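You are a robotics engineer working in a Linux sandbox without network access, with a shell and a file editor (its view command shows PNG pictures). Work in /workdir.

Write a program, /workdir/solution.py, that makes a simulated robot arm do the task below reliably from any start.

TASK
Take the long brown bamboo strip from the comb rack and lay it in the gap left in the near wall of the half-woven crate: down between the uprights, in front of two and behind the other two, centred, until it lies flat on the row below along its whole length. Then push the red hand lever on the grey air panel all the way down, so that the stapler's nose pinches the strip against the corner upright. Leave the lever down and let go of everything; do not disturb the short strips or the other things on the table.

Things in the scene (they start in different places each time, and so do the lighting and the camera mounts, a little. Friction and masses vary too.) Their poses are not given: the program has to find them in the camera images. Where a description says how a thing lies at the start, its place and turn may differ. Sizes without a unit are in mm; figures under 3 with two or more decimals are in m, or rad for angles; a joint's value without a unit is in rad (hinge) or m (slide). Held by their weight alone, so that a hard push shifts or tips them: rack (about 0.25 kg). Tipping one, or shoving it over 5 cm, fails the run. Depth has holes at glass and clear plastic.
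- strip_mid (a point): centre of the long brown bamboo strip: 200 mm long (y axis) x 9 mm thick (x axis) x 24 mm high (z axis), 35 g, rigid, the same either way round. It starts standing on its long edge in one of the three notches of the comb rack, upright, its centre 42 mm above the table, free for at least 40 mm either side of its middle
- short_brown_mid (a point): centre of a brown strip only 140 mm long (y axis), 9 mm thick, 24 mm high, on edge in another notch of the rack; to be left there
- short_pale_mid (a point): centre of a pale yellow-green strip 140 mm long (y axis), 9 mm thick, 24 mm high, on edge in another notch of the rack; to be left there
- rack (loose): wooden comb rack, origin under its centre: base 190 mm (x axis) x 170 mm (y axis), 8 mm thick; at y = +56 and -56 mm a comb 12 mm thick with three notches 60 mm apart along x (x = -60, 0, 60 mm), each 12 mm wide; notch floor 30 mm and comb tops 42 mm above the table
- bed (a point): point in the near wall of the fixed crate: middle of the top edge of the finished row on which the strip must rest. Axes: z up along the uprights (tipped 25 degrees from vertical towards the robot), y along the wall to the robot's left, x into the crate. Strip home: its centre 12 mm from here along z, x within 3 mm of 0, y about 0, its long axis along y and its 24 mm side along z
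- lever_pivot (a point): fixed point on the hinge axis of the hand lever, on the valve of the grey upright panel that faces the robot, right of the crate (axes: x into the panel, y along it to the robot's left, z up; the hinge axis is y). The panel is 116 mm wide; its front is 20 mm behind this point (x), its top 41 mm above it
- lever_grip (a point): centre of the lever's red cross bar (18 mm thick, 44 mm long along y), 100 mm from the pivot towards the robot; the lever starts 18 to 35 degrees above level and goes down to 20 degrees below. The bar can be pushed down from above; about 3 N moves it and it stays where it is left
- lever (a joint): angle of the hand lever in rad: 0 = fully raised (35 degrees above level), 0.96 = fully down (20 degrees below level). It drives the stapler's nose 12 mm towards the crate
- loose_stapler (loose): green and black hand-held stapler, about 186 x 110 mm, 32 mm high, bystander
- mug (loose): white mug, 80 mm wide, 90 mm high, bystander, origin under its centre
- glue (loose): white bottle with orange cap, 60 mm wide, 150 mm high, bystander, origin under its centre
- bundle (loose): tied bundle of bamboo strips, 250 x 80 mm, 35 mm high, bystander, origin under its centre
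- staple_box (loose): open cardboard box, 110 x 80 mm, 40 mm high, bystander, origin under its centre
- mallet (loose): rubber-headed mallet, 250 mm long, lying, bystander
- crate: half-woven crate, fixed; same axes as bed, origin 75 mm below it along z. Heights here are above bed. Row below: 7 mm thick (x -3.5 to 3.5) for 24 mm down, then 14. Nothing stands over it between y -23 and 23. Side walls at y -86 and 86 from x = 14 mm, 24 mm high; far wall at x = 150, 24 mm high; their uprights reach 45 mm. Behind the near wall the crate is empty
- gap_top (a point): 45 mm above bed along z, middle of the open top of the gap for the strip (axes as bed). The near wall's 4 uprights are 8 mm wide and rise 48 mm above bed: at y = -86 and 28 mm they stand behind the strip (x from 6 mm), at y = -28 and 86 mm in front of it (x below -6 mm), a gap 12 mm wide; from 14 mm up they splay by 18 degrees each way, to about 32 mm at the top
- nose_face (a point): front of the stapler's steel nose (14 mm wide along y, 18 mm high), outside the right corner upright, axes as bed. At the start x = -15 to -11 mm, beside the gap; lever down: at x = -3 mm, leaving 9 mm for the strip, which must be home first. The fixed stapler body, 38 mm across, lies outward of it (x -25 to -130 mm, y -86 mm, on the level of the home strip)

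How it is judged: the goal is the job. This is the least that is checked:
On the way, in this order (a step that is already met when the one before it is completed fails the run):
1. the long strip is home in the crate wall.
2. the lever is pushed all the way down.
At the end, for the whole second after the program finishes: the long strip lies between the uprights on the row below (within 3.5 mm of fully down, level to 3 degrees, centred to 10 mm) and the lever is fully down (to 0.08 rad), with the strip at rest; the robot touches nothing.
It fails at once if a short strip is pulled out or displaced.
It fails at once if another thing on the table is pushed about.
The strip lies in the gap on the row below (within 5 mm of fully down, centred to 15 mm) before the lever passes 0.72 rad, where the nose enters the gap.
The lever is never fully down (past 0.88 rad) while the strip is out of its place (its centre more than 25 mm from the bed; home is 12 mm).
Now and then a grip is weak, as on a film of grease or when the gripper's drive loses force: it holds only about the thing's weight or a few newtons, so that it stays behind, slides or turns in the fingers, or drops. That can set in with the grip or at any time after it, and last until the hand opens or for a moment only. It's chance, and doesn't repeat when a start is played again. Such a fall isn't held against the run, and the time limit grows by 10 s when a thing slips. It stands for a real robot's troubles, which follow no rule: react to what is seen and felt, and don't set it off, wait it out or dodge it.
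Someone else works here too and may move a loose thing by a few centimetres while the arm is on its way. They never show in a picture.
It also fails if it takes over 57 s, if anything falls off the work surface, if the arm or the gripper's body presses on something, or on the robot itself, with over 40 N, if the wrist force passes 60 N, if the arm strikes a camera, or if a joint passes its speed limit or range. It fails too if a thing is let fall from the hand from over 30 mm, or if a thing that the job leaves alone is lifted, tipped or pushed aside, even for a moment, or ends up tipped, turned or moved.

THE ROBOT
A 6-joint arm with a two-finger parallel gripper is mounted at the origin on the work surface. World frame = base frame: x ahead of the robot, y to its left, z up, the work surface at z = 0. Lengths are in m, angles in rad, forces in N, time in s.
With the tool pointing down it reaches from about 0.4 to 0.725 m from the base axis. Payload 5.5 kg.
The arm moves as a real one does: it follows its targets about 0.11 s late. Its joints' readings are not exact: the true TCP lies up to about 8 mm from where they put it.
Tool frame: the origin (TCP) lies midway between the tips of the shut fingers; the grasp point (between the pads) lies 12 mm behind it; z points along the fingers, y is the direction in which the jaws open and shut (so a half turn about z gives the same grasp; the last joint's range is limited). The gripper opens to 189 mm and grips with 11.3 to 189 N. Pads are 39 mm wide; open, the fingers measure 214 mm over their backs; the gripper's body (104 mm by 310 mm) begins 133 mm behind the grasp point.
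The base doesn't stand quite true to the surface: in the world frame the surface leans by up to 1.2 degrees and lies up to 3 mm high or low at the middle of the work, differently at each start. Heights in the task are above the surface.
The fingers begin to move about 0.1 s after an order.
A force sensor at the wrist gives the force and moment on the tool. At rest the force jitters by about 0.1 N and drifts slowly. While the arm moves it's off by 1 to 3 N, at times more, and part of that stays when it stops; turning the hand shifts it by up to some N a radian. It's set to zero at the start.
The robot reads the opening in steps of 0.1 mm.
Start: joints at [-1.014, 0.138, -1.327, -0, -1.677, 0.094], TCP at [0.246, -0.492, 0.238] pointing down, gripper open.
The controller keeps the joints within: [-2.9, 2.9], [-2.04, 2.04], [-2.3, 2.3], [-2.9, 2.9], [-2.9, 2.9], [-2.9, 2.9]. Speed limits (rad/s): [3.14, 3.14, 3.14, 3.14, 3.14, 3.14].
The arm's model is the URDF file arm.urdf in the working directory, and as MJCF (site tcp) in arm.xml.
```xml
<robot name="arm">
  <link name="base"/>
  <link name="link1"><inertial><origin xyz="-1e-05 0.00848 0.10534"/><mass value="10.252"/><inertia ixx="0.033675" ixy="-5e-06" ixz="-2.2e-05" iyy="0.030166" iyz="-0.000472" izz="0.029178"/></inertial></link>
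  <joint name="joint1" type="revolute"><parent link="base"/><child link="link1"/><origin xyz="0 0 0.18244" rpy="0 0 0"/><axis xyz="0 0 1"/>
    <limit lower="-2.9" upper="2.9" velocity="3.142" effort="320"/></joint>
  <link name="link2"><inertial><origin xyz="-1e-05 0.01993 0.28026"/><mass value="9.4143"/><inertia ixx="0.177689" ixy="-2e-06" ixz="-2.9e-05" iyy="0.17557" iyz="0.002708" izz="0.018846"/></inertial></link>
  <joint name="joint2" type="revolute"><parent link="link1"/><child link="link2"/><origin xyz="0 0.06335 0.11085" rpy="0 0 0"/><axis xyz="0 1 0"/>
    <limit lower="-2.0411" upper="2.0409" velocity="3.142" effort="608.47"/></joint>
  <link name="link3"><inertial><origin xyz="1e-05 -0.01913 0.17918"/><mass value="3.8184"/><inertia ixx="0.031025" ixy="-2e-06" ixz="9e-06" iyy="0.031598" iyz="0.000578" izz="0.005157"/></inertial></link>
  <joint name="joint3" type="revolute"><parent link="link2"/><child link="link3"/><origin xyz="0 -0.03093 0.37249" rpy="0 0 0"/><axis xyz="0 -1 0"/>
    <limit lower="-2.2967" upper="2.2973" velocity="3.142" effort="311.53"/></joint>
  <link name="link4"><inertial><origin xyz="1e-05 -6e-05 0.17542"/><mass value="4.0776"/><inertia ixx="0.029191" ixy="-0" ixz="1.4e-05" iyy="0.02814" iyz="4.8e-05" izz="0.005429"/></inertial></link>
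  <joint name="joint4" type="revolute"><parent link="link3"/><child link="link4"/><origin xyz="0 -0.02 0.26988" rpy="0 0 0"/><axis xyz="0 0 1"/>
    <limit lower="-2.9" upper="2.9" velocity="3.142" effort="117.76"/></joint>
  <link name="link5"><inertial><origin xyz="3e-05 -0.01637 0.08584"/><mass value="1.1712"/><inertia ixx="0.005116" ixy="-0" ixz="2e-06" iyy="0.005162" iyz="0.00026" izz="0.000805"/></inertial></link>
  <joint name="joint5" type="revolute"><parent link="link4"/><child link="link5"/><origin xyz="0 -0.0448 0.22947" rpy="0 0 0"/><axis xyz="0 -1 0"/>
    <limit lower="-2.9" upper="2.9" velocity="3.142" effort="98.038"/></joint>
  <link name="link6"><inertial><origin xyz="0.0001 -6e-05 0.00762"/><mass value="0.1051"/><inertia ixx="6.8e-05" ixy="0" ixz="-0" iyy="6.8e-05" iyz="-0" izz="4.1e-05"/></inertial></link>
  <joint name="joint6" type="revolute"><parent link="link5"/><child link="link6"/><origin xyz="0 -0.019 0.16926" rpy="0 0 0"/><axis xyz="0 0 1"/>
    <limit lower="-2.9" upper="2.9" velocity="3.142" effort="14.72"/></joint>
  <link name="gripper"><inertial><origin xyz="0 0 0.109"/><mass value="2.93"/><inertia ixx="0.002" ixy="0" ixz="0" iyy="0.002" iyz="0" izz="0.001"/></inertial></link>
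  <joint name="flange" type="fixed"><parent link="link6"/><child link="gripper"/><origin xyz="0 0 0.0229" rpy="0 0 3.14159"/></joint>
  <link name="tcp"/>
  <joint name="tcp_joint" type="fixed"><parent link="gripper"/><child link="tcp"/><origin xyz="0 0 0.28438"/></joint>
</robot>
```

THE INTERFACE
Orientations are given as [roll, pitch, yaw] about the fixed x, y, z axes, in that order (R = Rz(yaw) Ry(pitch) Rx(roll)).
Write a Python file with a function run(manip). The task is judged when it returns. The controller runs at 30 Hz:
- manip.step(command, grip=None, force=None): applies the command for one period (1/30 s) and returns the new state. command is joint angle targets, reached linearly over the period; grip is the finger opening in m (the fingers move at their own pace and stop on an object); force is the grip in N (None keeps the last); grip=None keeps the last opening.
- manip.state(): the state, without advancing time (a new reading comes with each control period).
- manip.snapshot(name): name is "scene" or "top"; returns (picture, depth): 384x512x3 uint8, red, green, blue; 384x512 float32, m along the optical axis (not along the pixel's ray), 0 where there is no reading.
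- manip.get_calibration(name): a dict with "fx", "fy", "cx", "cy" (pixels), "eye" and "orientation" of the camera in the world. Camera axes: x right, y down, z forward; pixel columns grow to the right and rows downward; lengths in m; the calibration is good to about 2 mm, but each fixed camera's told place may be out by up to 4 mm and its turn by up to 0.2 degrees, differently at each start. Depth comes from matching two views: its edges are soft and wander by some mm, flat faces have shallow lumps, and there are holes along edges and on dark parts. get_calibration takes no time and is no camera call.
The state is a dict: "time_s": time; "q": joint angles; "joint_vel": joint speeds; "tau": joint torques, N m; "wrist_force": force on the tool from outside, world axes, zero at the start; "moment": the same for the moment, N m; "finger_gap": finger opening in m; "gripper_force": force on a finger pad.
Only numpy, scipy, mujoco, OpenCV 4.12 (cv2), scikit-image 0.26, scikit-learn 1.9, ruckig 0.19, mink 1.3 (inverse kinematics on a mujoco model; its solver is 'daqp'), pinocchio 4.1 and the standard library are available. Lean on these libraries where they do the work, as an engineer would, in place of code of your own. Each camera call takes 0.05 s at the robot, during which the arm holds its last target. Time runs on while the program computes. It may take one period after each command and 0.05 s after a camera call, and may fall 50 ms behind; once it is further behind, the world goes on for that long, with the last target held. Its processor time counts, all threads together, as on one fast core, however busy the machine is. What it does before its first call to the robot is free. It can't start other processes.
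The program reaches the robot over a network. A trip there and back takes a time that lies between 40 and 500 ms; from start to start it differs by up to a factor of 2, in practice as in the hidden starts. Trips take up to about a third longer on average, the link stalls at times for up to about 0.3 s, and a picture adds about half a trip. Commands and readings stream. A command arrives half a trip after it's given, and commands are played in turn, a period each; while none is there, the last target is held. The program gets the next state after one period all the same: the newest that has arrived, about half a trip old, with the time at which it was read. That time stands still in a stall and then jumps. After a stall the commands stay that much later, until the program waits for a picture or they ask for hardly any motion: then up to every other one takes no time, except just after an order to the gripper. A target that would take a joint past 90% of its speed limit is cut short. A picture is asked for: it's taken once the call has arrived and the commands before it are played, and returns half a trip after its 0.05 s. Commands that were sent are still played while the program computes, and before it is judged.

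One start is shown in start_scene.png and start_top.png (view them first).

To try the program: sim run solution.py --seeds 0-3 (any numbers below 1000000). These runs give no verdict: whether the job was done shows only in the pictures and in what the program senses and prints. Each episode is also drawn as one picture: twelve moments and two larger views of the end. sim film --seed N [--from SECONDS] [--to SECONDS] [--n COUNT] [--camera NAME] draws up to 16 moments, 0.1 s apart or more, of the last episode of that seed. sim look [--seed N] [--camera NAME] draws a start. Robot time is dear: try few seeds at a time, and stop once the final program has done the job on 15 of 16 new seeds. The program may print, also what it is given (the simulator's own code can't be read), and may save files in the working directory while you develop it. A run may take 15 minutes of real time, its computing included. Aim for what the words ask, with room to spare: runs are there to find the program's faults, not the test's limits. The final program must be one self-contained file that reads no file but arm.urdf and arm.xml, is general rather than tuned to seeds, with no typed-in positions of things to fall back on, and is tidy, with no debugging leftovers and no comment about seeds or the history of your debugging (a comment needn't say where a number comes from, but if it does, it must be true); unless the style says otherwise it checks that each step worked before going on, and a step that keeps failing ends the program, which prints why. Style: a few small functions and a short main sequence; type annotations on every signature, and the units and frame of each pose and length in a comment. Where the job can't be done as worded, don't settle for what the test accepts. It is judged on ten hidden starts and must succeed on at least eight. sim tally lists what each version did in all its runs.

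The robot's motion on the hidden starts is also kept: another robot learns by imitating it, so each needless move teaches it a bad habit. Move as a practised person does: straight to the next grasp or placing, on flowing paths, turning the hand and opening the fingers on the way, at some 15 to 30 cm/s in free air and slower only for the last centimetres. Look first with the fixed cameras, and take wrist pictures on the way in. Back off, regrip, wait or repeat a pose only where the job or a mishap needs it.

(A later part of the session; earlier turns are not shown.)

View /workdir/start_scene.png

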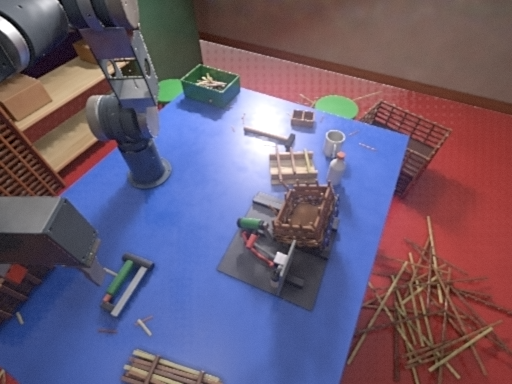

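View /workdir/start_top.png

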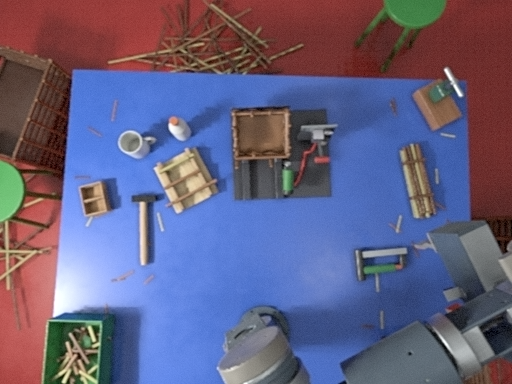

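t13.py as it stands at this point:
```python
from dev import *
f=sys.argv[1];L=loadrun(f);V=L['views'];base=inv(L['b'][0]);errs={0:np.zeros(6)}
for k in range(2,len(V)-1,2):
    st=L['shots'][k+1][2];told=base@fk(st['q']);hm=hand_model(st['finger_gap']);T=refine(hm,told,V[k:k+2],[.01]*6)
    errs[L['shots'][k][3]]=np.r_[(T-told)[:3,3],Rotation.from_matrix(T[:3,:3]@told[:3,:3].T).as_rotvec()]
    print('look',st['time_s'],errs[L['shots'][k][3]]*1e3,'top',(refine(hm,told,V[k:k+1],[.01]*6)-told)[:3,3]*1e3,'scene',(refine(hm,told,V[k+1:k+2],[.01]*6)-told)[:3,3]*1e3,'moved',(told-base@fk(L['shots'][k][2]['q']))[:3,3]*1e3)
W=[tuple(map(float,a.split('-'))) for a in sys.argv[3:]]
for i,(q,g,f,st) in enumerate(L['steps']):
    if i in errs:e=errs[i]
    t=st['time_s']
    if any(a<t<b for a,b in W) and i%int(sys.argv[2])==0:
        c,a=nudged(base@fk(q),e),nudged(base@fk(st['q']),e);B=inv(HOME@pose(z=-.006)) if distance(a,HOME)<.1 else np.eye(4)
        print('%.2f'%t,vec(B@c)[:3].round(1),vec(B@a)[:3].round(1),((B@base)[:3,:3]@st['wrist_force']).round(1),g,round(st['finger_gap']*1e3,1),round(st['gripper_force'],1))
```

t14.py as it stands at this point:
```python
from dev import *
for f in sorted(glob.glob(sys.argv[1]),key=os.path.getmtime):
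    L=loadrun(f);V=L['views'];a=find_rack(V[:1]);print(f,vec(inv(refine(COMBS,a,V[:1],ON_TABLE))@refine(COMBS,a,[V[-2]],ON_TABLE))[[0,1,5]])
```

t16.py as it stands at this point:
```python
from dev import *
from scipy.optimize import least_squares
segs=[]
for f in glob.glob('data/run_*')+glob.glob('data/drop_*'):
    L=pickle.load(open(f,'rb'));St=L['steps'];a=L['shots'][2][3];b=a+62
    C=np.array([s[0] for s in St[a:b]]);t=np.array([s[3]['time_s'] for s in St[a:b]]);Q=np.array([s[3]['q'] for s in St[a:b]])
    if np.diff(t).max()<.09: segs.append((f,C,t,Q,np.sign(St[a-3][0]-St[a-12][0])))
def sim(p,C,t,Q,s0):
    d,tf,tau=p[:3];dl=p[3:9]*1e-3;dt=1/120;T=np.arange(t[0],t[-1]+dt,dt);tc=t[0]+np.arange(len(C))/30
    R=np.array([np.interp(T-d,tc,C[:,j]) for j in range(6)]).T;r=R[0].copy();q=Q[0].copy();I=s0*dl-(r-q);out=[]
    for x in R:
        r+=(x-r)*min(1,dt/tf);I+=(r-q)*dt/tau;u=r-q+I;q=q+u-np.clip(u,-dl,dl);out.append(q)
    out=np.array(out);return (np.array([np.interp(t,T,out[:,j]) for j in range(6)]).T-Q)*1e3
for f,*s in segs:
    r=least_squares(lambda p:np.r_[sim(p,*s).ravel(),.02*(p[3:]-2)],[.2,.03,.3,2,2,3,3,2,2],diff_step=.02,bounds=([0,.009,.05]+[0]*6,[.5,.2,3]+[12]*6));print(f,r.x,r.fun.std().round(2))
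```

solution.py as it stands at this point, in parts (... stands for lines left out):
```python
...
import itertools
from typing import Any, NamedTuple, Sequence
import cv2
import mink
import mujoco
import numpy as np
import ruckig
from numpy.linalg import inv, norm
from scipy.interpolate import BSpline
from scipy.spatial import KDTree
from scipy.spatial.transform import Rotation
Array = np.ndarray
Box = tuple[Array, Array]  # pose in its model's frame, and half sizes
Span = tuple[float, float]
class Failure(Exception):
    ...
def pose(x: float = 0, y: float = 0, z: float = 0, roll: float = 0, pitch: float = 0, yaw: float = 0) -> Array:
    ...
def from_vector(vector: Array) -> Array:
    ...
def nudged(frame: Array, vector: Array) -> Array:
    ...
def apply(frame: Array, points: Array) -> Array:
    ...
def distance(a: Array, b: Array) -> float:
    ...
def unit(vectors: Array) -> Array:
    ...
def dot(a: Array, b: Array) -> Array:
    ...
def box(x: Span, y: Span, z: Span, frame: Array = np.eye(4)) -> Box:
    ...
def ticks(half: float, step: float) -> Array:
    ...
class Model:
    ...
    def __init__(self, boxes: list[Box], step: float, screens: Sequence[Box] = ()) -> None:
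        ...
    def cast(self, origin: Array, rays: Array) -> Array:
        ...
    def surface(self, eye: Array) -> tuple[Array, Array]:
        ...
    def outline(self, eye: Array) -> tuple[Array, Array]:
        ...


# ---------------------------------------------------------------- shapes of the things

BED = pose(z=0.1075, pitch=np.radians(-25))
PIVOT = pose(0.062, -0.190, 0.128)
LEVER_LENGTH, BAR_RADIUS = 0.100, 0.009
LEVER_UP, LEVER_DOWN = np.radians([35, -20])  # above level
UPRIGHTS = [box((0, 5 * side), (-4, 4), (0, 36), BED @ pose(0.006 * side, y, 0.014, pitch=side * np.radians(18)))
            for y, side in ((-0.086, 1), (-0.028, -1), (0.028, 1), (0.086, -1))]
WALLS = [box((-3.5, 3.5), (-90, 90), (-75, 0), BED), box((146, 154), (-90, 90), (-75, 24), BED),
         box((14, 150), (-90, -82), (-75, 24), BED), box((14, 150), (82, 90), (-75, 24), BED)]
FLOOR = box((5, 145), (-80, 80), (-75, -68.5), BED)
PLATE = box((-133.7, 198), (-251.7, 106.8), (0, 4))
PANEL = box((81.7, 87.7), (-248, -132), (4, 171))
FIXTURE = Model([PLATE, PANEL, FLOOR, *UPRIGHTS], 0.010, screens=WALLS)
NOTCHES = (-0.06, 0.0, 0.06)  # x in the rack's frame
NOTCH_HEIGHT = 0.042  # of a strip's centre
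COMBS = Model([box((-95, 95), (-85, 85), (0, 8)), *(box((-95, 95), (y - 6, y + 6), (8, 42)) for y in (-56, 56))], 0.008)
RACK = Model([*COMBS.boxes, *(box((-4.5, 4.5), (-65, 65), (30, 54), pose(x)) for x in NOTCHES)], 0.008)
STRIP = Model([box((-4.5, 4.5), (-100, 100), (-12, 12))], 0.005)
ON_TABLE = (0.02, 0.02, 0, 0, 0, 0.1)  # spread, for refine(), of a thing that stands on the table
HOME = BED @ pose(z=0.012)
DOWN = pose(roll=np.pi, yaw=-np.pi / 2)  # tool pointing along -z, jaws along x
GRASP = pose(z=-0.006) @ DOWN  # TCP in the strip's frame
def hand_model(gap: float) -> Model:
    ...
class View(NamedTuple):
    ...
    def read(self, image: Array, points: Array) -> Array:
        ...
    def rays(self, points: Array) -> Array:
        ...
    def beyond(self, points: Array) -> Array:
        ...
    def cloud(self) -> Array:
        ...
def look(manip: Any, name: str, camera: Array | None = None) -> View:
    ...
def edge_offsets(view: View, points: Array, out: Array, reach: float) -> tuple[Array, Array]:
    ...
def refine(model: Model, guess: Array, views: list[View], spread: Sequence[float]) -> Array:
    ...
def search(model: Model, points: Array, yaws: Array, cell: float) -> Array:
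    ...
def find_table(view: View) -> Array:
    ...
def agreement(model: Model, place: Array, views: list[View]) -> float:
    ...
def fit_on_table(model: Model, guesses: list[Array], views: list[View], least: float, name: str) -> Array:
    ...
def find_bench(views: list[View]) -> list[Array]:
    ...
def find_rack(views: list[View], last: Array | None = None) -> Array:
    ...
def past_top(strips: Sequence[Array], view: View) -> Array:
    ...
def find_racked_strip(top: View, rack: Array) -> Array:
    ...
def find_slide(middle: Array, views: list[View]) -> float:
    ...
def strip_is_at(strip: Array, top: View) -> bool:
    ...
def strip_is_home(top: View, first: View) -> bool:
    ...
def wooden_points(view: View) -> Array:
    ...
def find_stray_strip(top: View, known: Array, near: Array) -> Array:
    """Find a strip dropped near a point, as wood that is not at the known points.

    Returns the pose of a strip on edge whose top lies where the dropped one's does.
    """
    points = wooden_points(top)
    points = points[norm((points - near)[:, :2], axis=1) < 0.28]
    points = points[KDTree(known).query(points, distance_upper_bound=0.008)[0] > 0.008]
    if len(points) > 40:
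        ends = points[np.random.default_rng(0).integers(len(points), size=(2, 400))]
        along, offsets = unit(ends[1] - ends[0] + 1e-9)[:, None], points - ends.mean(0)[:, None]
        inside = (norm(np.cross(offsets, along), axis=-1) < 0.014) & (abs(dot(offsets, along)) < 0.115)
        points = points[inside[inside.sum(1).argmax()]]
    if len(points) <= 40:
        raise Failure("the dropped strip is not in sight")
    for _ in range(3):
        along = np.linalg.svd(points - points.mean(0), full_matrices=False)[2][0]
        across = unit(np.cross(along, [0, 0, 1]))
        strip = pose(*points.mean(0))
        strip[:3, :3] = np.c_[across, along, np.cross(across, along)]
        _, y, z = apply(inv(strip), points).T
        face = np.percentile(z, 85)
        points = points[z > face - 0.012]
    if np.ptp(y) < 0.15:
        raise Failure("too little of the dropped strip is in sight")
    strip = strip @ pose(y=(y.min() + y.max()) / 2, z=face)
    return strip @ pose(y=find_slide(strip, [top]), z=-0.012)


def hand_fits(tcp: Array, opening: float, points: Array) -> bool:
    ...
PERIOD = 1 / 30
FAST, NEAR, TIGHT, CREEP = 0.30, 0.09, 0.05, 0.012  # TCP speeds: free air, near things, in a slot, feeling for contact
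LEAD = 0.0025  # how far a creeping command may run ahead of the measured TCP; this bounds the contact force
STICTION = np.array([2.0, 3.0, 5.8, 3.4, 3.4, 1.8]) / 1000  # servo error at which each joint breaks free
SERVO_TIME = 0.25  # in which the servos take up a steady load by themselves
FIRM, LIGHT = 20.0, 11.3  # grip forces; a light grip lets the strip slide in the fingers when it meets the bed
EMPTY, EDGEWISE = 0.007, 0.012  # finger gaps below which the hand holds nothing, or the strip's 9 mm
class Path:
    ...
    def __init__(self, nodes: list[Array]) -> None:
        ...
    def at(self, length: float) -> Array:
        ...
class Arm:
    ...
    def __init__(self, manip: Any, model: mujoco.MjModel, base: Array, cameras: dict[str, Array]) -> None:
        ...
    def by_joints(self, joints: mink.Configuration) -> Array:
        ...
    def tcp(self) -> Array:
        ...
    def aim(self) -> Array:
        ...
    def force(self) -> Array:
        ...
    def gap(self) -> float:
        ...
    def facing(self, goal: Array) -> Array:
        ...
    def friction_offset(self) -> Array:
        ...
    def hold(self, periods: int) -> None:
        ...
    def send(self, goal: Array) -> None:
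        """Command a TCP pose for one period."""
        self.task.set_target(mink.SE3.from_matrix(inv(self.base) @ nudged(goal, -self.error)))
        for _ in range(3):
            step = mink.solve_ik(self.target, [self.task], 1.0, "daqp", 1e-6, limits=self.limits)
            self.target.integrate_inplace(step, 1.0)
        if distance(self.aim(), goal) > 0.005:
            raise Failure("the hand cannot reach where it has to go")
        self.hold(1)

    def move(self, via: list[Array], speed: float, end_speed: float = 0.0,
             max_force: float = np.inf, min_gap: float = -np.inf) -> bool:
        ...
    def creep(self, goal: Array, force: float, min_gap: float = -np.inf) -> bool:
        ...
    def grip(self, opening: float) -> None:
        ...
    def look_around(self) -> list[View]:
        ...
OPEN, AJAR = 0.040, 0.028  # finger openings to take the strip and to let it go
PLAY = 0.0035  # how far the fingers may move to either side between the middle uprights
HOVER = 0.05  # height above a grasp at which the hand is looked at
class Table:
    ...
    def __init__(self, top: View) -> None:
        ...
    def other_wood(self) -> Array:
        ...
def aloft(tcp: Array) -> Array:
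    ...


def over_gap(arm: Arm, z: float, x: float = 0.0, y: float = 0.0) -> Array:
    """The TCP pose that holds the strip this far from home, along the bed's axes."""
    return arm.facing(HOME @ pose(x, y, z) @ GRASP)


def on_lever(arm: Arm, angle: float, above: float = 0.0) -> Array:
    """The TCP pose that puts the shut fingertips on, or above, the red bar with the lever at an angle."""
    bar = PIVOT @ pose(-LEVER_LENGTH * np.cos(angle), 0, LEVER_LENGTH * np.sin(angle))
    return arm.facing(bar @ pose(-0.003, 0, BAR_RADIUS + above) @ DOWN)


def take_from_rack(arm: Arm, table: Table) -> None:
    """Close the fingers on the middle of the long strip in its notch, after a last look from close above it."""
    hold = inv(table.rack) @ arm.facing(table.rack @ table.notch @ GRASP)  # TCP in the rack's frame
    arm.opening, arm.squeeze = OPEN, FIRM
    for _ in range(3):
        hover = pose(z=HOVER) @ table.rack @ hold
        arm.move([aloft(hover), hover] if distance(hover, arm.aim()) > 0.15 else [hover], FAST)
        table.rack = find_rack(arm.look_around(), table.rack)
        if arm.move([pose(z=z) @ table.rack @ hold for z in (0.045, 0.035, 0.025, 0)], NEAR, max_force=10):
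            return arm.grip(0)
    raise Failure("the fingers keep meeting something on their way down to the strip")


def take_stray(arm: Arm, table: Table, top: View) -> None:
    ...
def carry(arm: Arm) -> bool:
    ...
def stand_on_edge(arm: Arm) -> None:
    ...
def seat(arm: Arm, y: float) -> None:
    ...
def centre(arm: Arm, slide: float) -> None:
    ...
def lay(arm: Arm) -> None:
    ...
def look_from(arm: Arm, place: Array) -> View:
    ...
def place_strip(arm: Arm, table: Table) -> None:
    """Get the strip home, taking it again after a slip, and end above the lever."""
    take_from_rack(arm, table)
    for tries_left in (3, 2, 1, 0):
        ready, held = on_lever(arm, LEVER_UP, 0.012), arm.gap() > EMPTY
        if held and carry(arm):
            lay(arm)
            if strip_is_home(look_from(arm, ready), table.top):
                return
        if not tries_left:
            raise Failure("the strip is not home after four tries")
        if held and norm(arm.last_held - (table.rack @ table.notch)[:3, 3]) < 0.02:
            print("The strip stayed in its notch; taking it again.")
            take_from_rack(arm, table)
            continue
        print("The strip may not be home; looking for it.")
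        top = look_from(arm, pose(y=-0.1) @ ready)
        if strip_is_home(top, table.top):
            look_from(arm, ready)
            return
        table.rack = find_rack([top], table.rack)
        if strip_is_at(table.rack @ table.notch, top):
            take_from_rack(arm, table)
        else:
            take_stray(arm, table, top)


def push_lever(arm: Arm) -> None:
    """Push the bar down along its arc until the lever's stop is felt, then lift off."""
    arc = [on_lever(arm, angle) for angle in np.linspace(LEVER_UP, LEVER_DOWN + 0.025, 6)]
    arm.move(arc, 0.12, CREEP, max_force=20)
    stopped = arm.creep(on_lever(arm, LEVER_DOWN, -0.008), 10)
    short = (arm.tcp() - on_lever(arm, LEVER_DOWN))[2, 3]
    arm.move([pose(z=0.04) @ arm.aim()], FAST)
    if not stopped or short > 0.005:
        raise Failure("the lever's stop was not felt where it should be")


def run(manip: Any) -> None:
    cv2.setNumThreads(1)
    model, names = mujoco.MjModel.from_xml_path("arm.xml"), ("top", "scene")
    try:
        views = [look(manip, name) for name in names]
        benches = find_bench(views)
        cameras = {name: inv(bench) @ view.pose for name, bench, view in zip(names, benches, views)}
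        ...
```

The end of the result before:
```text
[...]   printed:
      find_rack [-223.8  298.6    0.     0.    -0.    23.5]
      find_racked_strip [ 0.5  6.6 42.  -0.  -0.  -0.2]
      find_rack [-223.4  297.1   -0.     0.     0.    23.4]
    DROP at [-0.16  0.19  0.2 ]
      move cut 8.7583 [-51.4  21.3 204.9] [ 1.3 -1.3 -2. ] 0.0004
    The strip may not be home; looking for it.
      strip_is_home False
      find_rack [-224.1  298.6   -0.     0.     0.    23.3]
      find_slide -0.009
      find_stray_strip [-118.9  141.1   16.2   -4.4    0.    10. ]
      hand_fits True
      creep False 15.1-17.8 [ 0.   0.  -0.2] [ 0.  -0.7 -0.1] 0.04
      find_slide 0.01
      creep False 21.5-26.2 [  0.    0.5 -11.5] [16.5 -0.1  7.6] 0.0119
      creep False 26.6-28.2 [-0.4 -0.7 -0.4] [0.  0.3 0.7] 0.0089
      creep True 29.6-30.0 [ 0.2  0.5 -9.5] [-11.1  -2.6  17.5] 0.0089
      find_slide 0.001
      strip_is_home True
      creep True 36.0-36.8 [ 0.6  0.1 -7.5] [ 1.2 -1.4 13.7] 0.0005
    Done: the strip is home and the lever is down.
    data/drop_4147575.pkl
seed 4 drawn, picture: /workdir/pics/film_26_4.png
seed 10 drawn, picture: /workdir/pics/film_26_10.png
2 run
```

```bash
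cd /workdir; python3 t13.py data/drop_3773413.pkl 2 6.1-7 22.5-24.6 29.8-30.7 32.3-33.2; python3 t14.py 'data/drop_*'; python3 - <<'E'
s=open('solution.py').read()
def rep(a,b):
    global s
    assert s.count(a)==1,a
    s=s.replace(a,b)
def span(a,b,new):
    global s
    i=s.index(a);j=s.index(b,i);s=s[:i]+new+s[j:]
span('def on_lever','def take_from_rack','''def on_lever(arm: Arm, angle: float) -> Array:
    """The TCP pose that puts the shut fingertips on the red bar with the lever at an angle above level.

    On the way down to level the tips draw back over the bar, so that friction helps instead of jamming the lever.
    """
    bar = PIVOT @ pose(-LEVER_LENGTH * np.cos(angle), 0, LEVER_LENGTH * np.sin(angle))
    return arm.facing(bar @ pose(-0.005 + 0.018 * max(angle, 0), 0, BAR_RADIUS) @ DOWN)


''')
rep("on_lever(arm, LEVER_UP, 0.012)","on_lever(arm, LEVER_READY)")
rep("LEVER_UP, LEVER_DOWN = np.radians([35, -20])  # above level","LEVER_READY, LEVER_DOWN = np.radians([43, -20])  # above level: just over the highest start, and the stop")
span('def push_lever','def run(','''def push_lever(arm: Arm) -> None:
    """Push the bar down along its arc until the lever's stop is felt, then lift off."""
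    arc = [on_lever(arm, angle) for angle in np.linspace(LEVER_READY, LEVER_DOWN + 0.03, 12)]
    for _ in range(2):
        stopped = arm.move(arc[1:], 0.12, CREEP, max_force=20) and arm.creep(pose(z=-0.012) @ arc[-1], 10)
        if stopped and (arm.tcp() - on_lever(arm, LEVER_DOWN))[2, 3] < 0.005:
            arm.move([pose(z=0.04) @ arm.aim()], FAST)
            return
        arm.move([pose(z=0.02) @ arm.aim(), arc[0]], FAST)
    raise Failure("the lever's stop is not felt where it should be")


''')
rep("        for _ in range(3):\n            if arm.creep(over","        for _ in range(4):\n            if arm.creep(over")
open('solution.py','w').write(s)
E
```

View /workdir/pics/film_26_10.png

```text
look 4.8333 [ 2.91  4.32 -2.84 14.47 -3.82 -7.96] top [ 2.48  3.68 -2.35] scene [ 2.96  3.45 -3.45] moved [-0.09  0.21 -0.14]
look 11.175 [ -5.6   -2.59  -3.98  12.94   5.84 -12.4 ] top [-3.56 -6.37 -2.76] scene [-3.88 -4.52 -4.87] moved [ 0.48 -0.81  0.78]
look 14.5833 [  3.6    0.49  -3.5    8.44 -10.08 -14.74] top [7.   9.53 0.23] scene [ 3.08  0.69 -4.14] moved [-0.54 -0.01 -1.05]
look 19.9 [  0.64  -4.18  -0.49   6.29  -8.98 -12.3 ] top [ 0.4  -4.01  2.48] scene [-0.69 -3.27 -3.05] moved [-0.4  -0.01 -1.53]
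look 32.2667 [ -6.5    0.7   -2.48  20.78  12.88 -15.91] top [-3.12 -4.52 -0.13] scene [-2.8   3.27 -4.02] moved [ 0.45 -0.62 -0.78]
6.12 [-328.5  422.5   36. ] [-328.7  422.4   36. ] [ 3.2  1.3 -0.5] 0 35.1 0.0
6.18 [-328.5  422.5   36.1] [-328.6  422.5   36. ] [ 3.3  1.4 -0. ] 0 21.5 0.0
6.26 [-328.5  422.5   36.1] [-328.5  422.5   36. ] [ 2.9  1.4 -0.3] 0 8.9 19.7
6.33 [-328.5  422.5   36.2] [-328.5  422.5   36.1] [ 3.2  1.4 -0.3] 0 8.9 20.0
6.39 [-328.2  423.1   38.5] [-328.5  422.5   36.1] [ 3.3  1.3 -0.2] 0 8.9 20.0
6.45 [-326.6  426.    44.7] [-328.5  422.5   36.1] [ 3.5  1.3 -0.2] 0 8.9 20.0
6.52 [-327.   425.3   46.8] [-328.5  422.5   36.1] [ 3.3  1.3 -0.1] 0 8.9 20.0
6.59 [-327.3  424.6   49. ] [-328.9  421.8   36.2] [ 2.4  0.6 -3.5] 0 8.9 20.0
6.66 [-327.6  424.    51.4] [-329.2  421.3   38.9] [ 2.8  0.4 -0.5] 0 8.9 20.0
6.72 [-327.8  423.6   54.3] [-329.   421.7   42. ] [ 3.2  1.7 -0.6] 0 8.9 20.0
6.79 [-328.   423.3   58.5] [-328.8  422.1   46. ] [ 2.7  1.6 -1.4] 0 8.9 20.0
6.85 [-328.   422.9   65.2] [-328.7  422.3   49.1] [ 3.1  1.8 -0.9] 0 8.9 20.0
6.92 [-327.7  422.3   75.1] [-328.7  422.5   53.6] [ 3.9  2.6 -0.4] 0 8.9 20.0
6.99 [-326.7  420.9   88.1] [-328.7  422.5   59.1] [ 5.1  2.  -1.6] 0 8.9 20.0
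22.57 [-8.  -0.1 30.6] [-6.4 -0.3 32.9] [5.4 2.2 8.3] 0 24.2 11.3
22.63 [-8.  -0.1 30.1] [-6.4 -0.3 32.5] [5.4 2.1 8.3] 0 24.2 11.3
22.70 [-8.  -0.1 29.6] [-6.4 -0.3 32. ] [5.4 2.  6.9] 0 23.9 11.4
22.75 [-7.9 -0.1 29. ] [-6.4 -0.3 31.5] [5.  2.3 7.3] 0 23.8 11.3
22.83 [-7.9 -0.1 28.5] [-6.4 -0.3 30.8] [5.4 1.8 6. ] 0 23.6 11.4
22.91 [-7.9 -0.1 27.9] [-6.4 -0.3 30.2] [5.8 2.  6.5] 0 23.4 11.3
22.97 [-7.8 -0.1 27.4] [-6.4 -0.3 29.8] [5.6 1.9 5. ] 0 23.2 11.2
23.04 [-7.8 -0.1 26.8] [-6.4 -0.3 29.1] [5.5 2.3 5.8] 0 23.0 11.3
23.10 [-7.8 -0.1 26.2] [-6.4 -0.3 28.6] [5.4 2.  4.6] 0 22.7 11.3
23.17 [-7.8 -0.1 25.8] [-6.4 -0.3 28. ] [5.3 2.1 4.9] 0 22.5 11.3
23.24 [-7.8 -0.1 25.2] [-6.4 -0.3 27.3] [5.3 1.9 4.7] 0 22.1 11.3
23.29 [-7.7 -0.1 24.5] [-6.4 -0.3 26.9] [5.1 2.3 4.6] 0 22.0 11.3
23.36 [-7.7 -0.1 23.9] [-6.5 -0.3 26.3] [5.6 2.1 3.2] 0 21.7 11.3
23.42 [-7.7 -0.1 23.4] [-6.6 -0.3 25.7] [5.6 2.  2.8] 0 21.3 11.4
23.50 [-7.6 -0.1 22.8] [-6.9 -0.2 24.8] [6.1 1.8 1.8] 0 20.7 11.4
23.57 [-7.6 -0.1 22. ] [-7.2 -0.2 24. ] [5.9 1.5 0.3] 0 20.1 11.1
23.64 [-7.6 -0.1 21.2] [-7.8 -0.2 23.2] [ 3.5  1.8 -0.5] 0 18.2 11.3
23.70 [-7.6 -0.1 20.6] [-8.  -0.2 22.6] [3.9 1.7 0.7] 0 17.7 11.4
23.77 [-7.5 -0.1 19.8] [-7.9 -0.2 21.8] [3.6 1.7 0.5] 0 17.3 11.4
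23.83 [-7.5 -0.1 19. ] [-7.9 -0.3 21. ] [3.8 1.6 0.4] 0 16.9 11.4
23.91 [-7.4 -0.1 18.2] [-7.9 -0.3 20.2] [ 3.3  1.8 -0.3] 0 16.3 11.3
23.97 [-7.4 -0.1 17.4] [-7.9 -0.3 19.6] [ 2.7  1.5 -0.5] 0 16.1 11.3
24.04 [-7.4 -0.1 16.8] [-5.7 -0.4 18.9] [10.2  1.6  0.1] 0 8.9 11.3
24.10 [-6.2 -0.2 17.2] [-5.6 -0.3 18.4] [11.7  1.3  5.1] 0 8.9 11.3
24.18 [ 1.  -0.5 19.8] [-5.4 -0.3 17.8] [11.1  1.8  4.9] 0 8.9 11.3
24.24 [ 1.5 -0.5 17. ] [-5.3 -0.3 17.4] [11.4  1.6  6. ] 0 8.9 11.3
24.30 [ 2.3 -0.4 13.8] [-5.2 -0.3 16.8] [13.1  1.2  7.4] 0 9.0 11.3
24.37 [ 2.8 -0.3 10.3] [-4.6 -0.2 15.6] [9.9 1.6 5.7] 0 8.9 11.3
24.44 [ 2.6 -0.3  7.2] [-3.8 -0.1 12.9] [10.4  1.6  4.6] 0 8.9 11.3
24.50 [ 1.3 -0.2  5. ] [-2.9  0.  10.2] [11.8  2.2  5.1] 0 8.9 11.3
24.57 [ 1.1 -0.2  5. ] [-1.9  0.1  6.8] [13.9  2.6  7.2] 0 8.9 11.3
29.84 [ 0.7 -0.1  6.8] [ 1.3 -0.2  7.2] [ 2.5  1.5 -0.5] 0.028 22.7 0.0
29.90 [ 0.7 -0.1  6.6] [ 1.3 -0.2  7.2] [ 2.7  1.5 -0.3] 0.028 26.5 0.0
29.96 [ 0.6 -0.1  6.7] [ 1.3 -0.2  7.2] [ 2.6  1.7 -0.6] 0.028 27.5 0.0
30.02 [ 0.6 -0.2  8. ] [ 1.3 -0.2  7.2] [ 2.8  1.5 -0.3] 0.028 27.9 0.0
30.10 [ 0.5 -0.3 11.6] [ 1.3 -0.2  7.2] [ 2.6  1.8 -0.5] 0.028 27.9 0.0
30.18 [ 0.5 -0.4 16.9] [ 1.3 -0.2  7.2] [ 2.6  1.7 -0.4] 0.028 28.1 0.0
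30.23 [ 0.5 -0.5 22.8] [ 1.1 -0.3  7.3] [ 3.4  1.8 -2. ] 0.028 28.1 0.0
30.30 [ 0.5 -0.5 28.8] [-0.2 -0.4  8.9] [ 2.7  2.2 -1.7] 0.028 28.1 0.0
30.37 [ 0.4 -0.6 34.8] [-1.2 -0.5 12.5] [ 1.   3.3 -3.1] 0.028 28.1 0.0
30.44 [ 0.4 -0.6 40.8] [-0.9 -0.7 18.8] [ 2.9  1.6 -1.8] 0.028 28.1 0.0
30.50 [ 0.4 -0.7 46.8] [-0.4 -0.8 24.2] [ 2.7  2.4 -0.7] 0.028 28.1 0.0
30.57 [ 0.4 -1.1 52.8] [-0.  -0.8 30.4] [ 3.5  1.1 -0. ] 0.0 28.1 0.0
30.64 [ 0.6 -1.5 58.6] [ 0.2 -0.9 37.4] [ 2.6  2.2 -1. ] 0.0 28.1 0.0
32.41 [ -30.2 -185.1  203. ] [ -30.1 -185.   203.4] [ 3.2  1.9 -0.3] 0.0 0.5 0.0
32.47 [ -29.3 -185.6  203.6] [ -30.1 -185.1  203.4] [ 3.   1.8 -0.4] 0.0 0.5 0.0
32.54 [ -27.6 -186.7  202. ] [ -30.  -185.2  203.4] [ 2.4  1.8 -0.2] 0.0 0.5 0.0
32.59 [ -26.6 -188.2  195.8] [ -29.4 -185.5  203.4] [1.2 2.  0.1] 0.0 0.5 0.0
32.67 [ -27.9 -189.1  188.2] [ -27.5 -186.5  202.9] [4.  1.6 1.8] 0.0 0.5 0.0
32.73 [ -31.1 -189.3  180.6] [ -26.4 -187.4  200.5] [4.1 1.8 2.6] 0.0 0.5 0.0
32.81 [ -34.3 -189.2  173.2] [ -26.  -188.5  193.4] [4.1 1.9 1.6] 0.0 0.5 0.0
32.88 [ -36.9 -189.2  165.5] [ -29.3 -188.8  186.5] [-8.6  4.5  9.7] 0.0 0.5 5.2
32.93 [ -29.3 -187.3  185. ] [ -33.  -188.8  180.1] [-14.6   4.1  10.4] 0.0 0.5 7.3
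33.01 [ -31.6 -187.4  174.6] [ -36.5 -188.9  171.5] [-17.9   4.3   8.6] 0.0 0.5 5.2
33.07 [ -31.4 -187.8  175.8] [ -36.1 -189.2  168.8] [-3.7  2.9 -8.8] 0.0 0.5 0.0
33.12 [ -30.  -188.6  181.4] [ -33.6 -189.4  174. ] [5.4 2.3 7.1] 0.0 0.5 0.0
data/drop_3869094.pkl [13.15  0.06  0.22]
data/drop_4147575.pkl [-0.46  0.13 -0.19]
data/drop_3773413.pkl [-1.33  0.07 -0.21]
```

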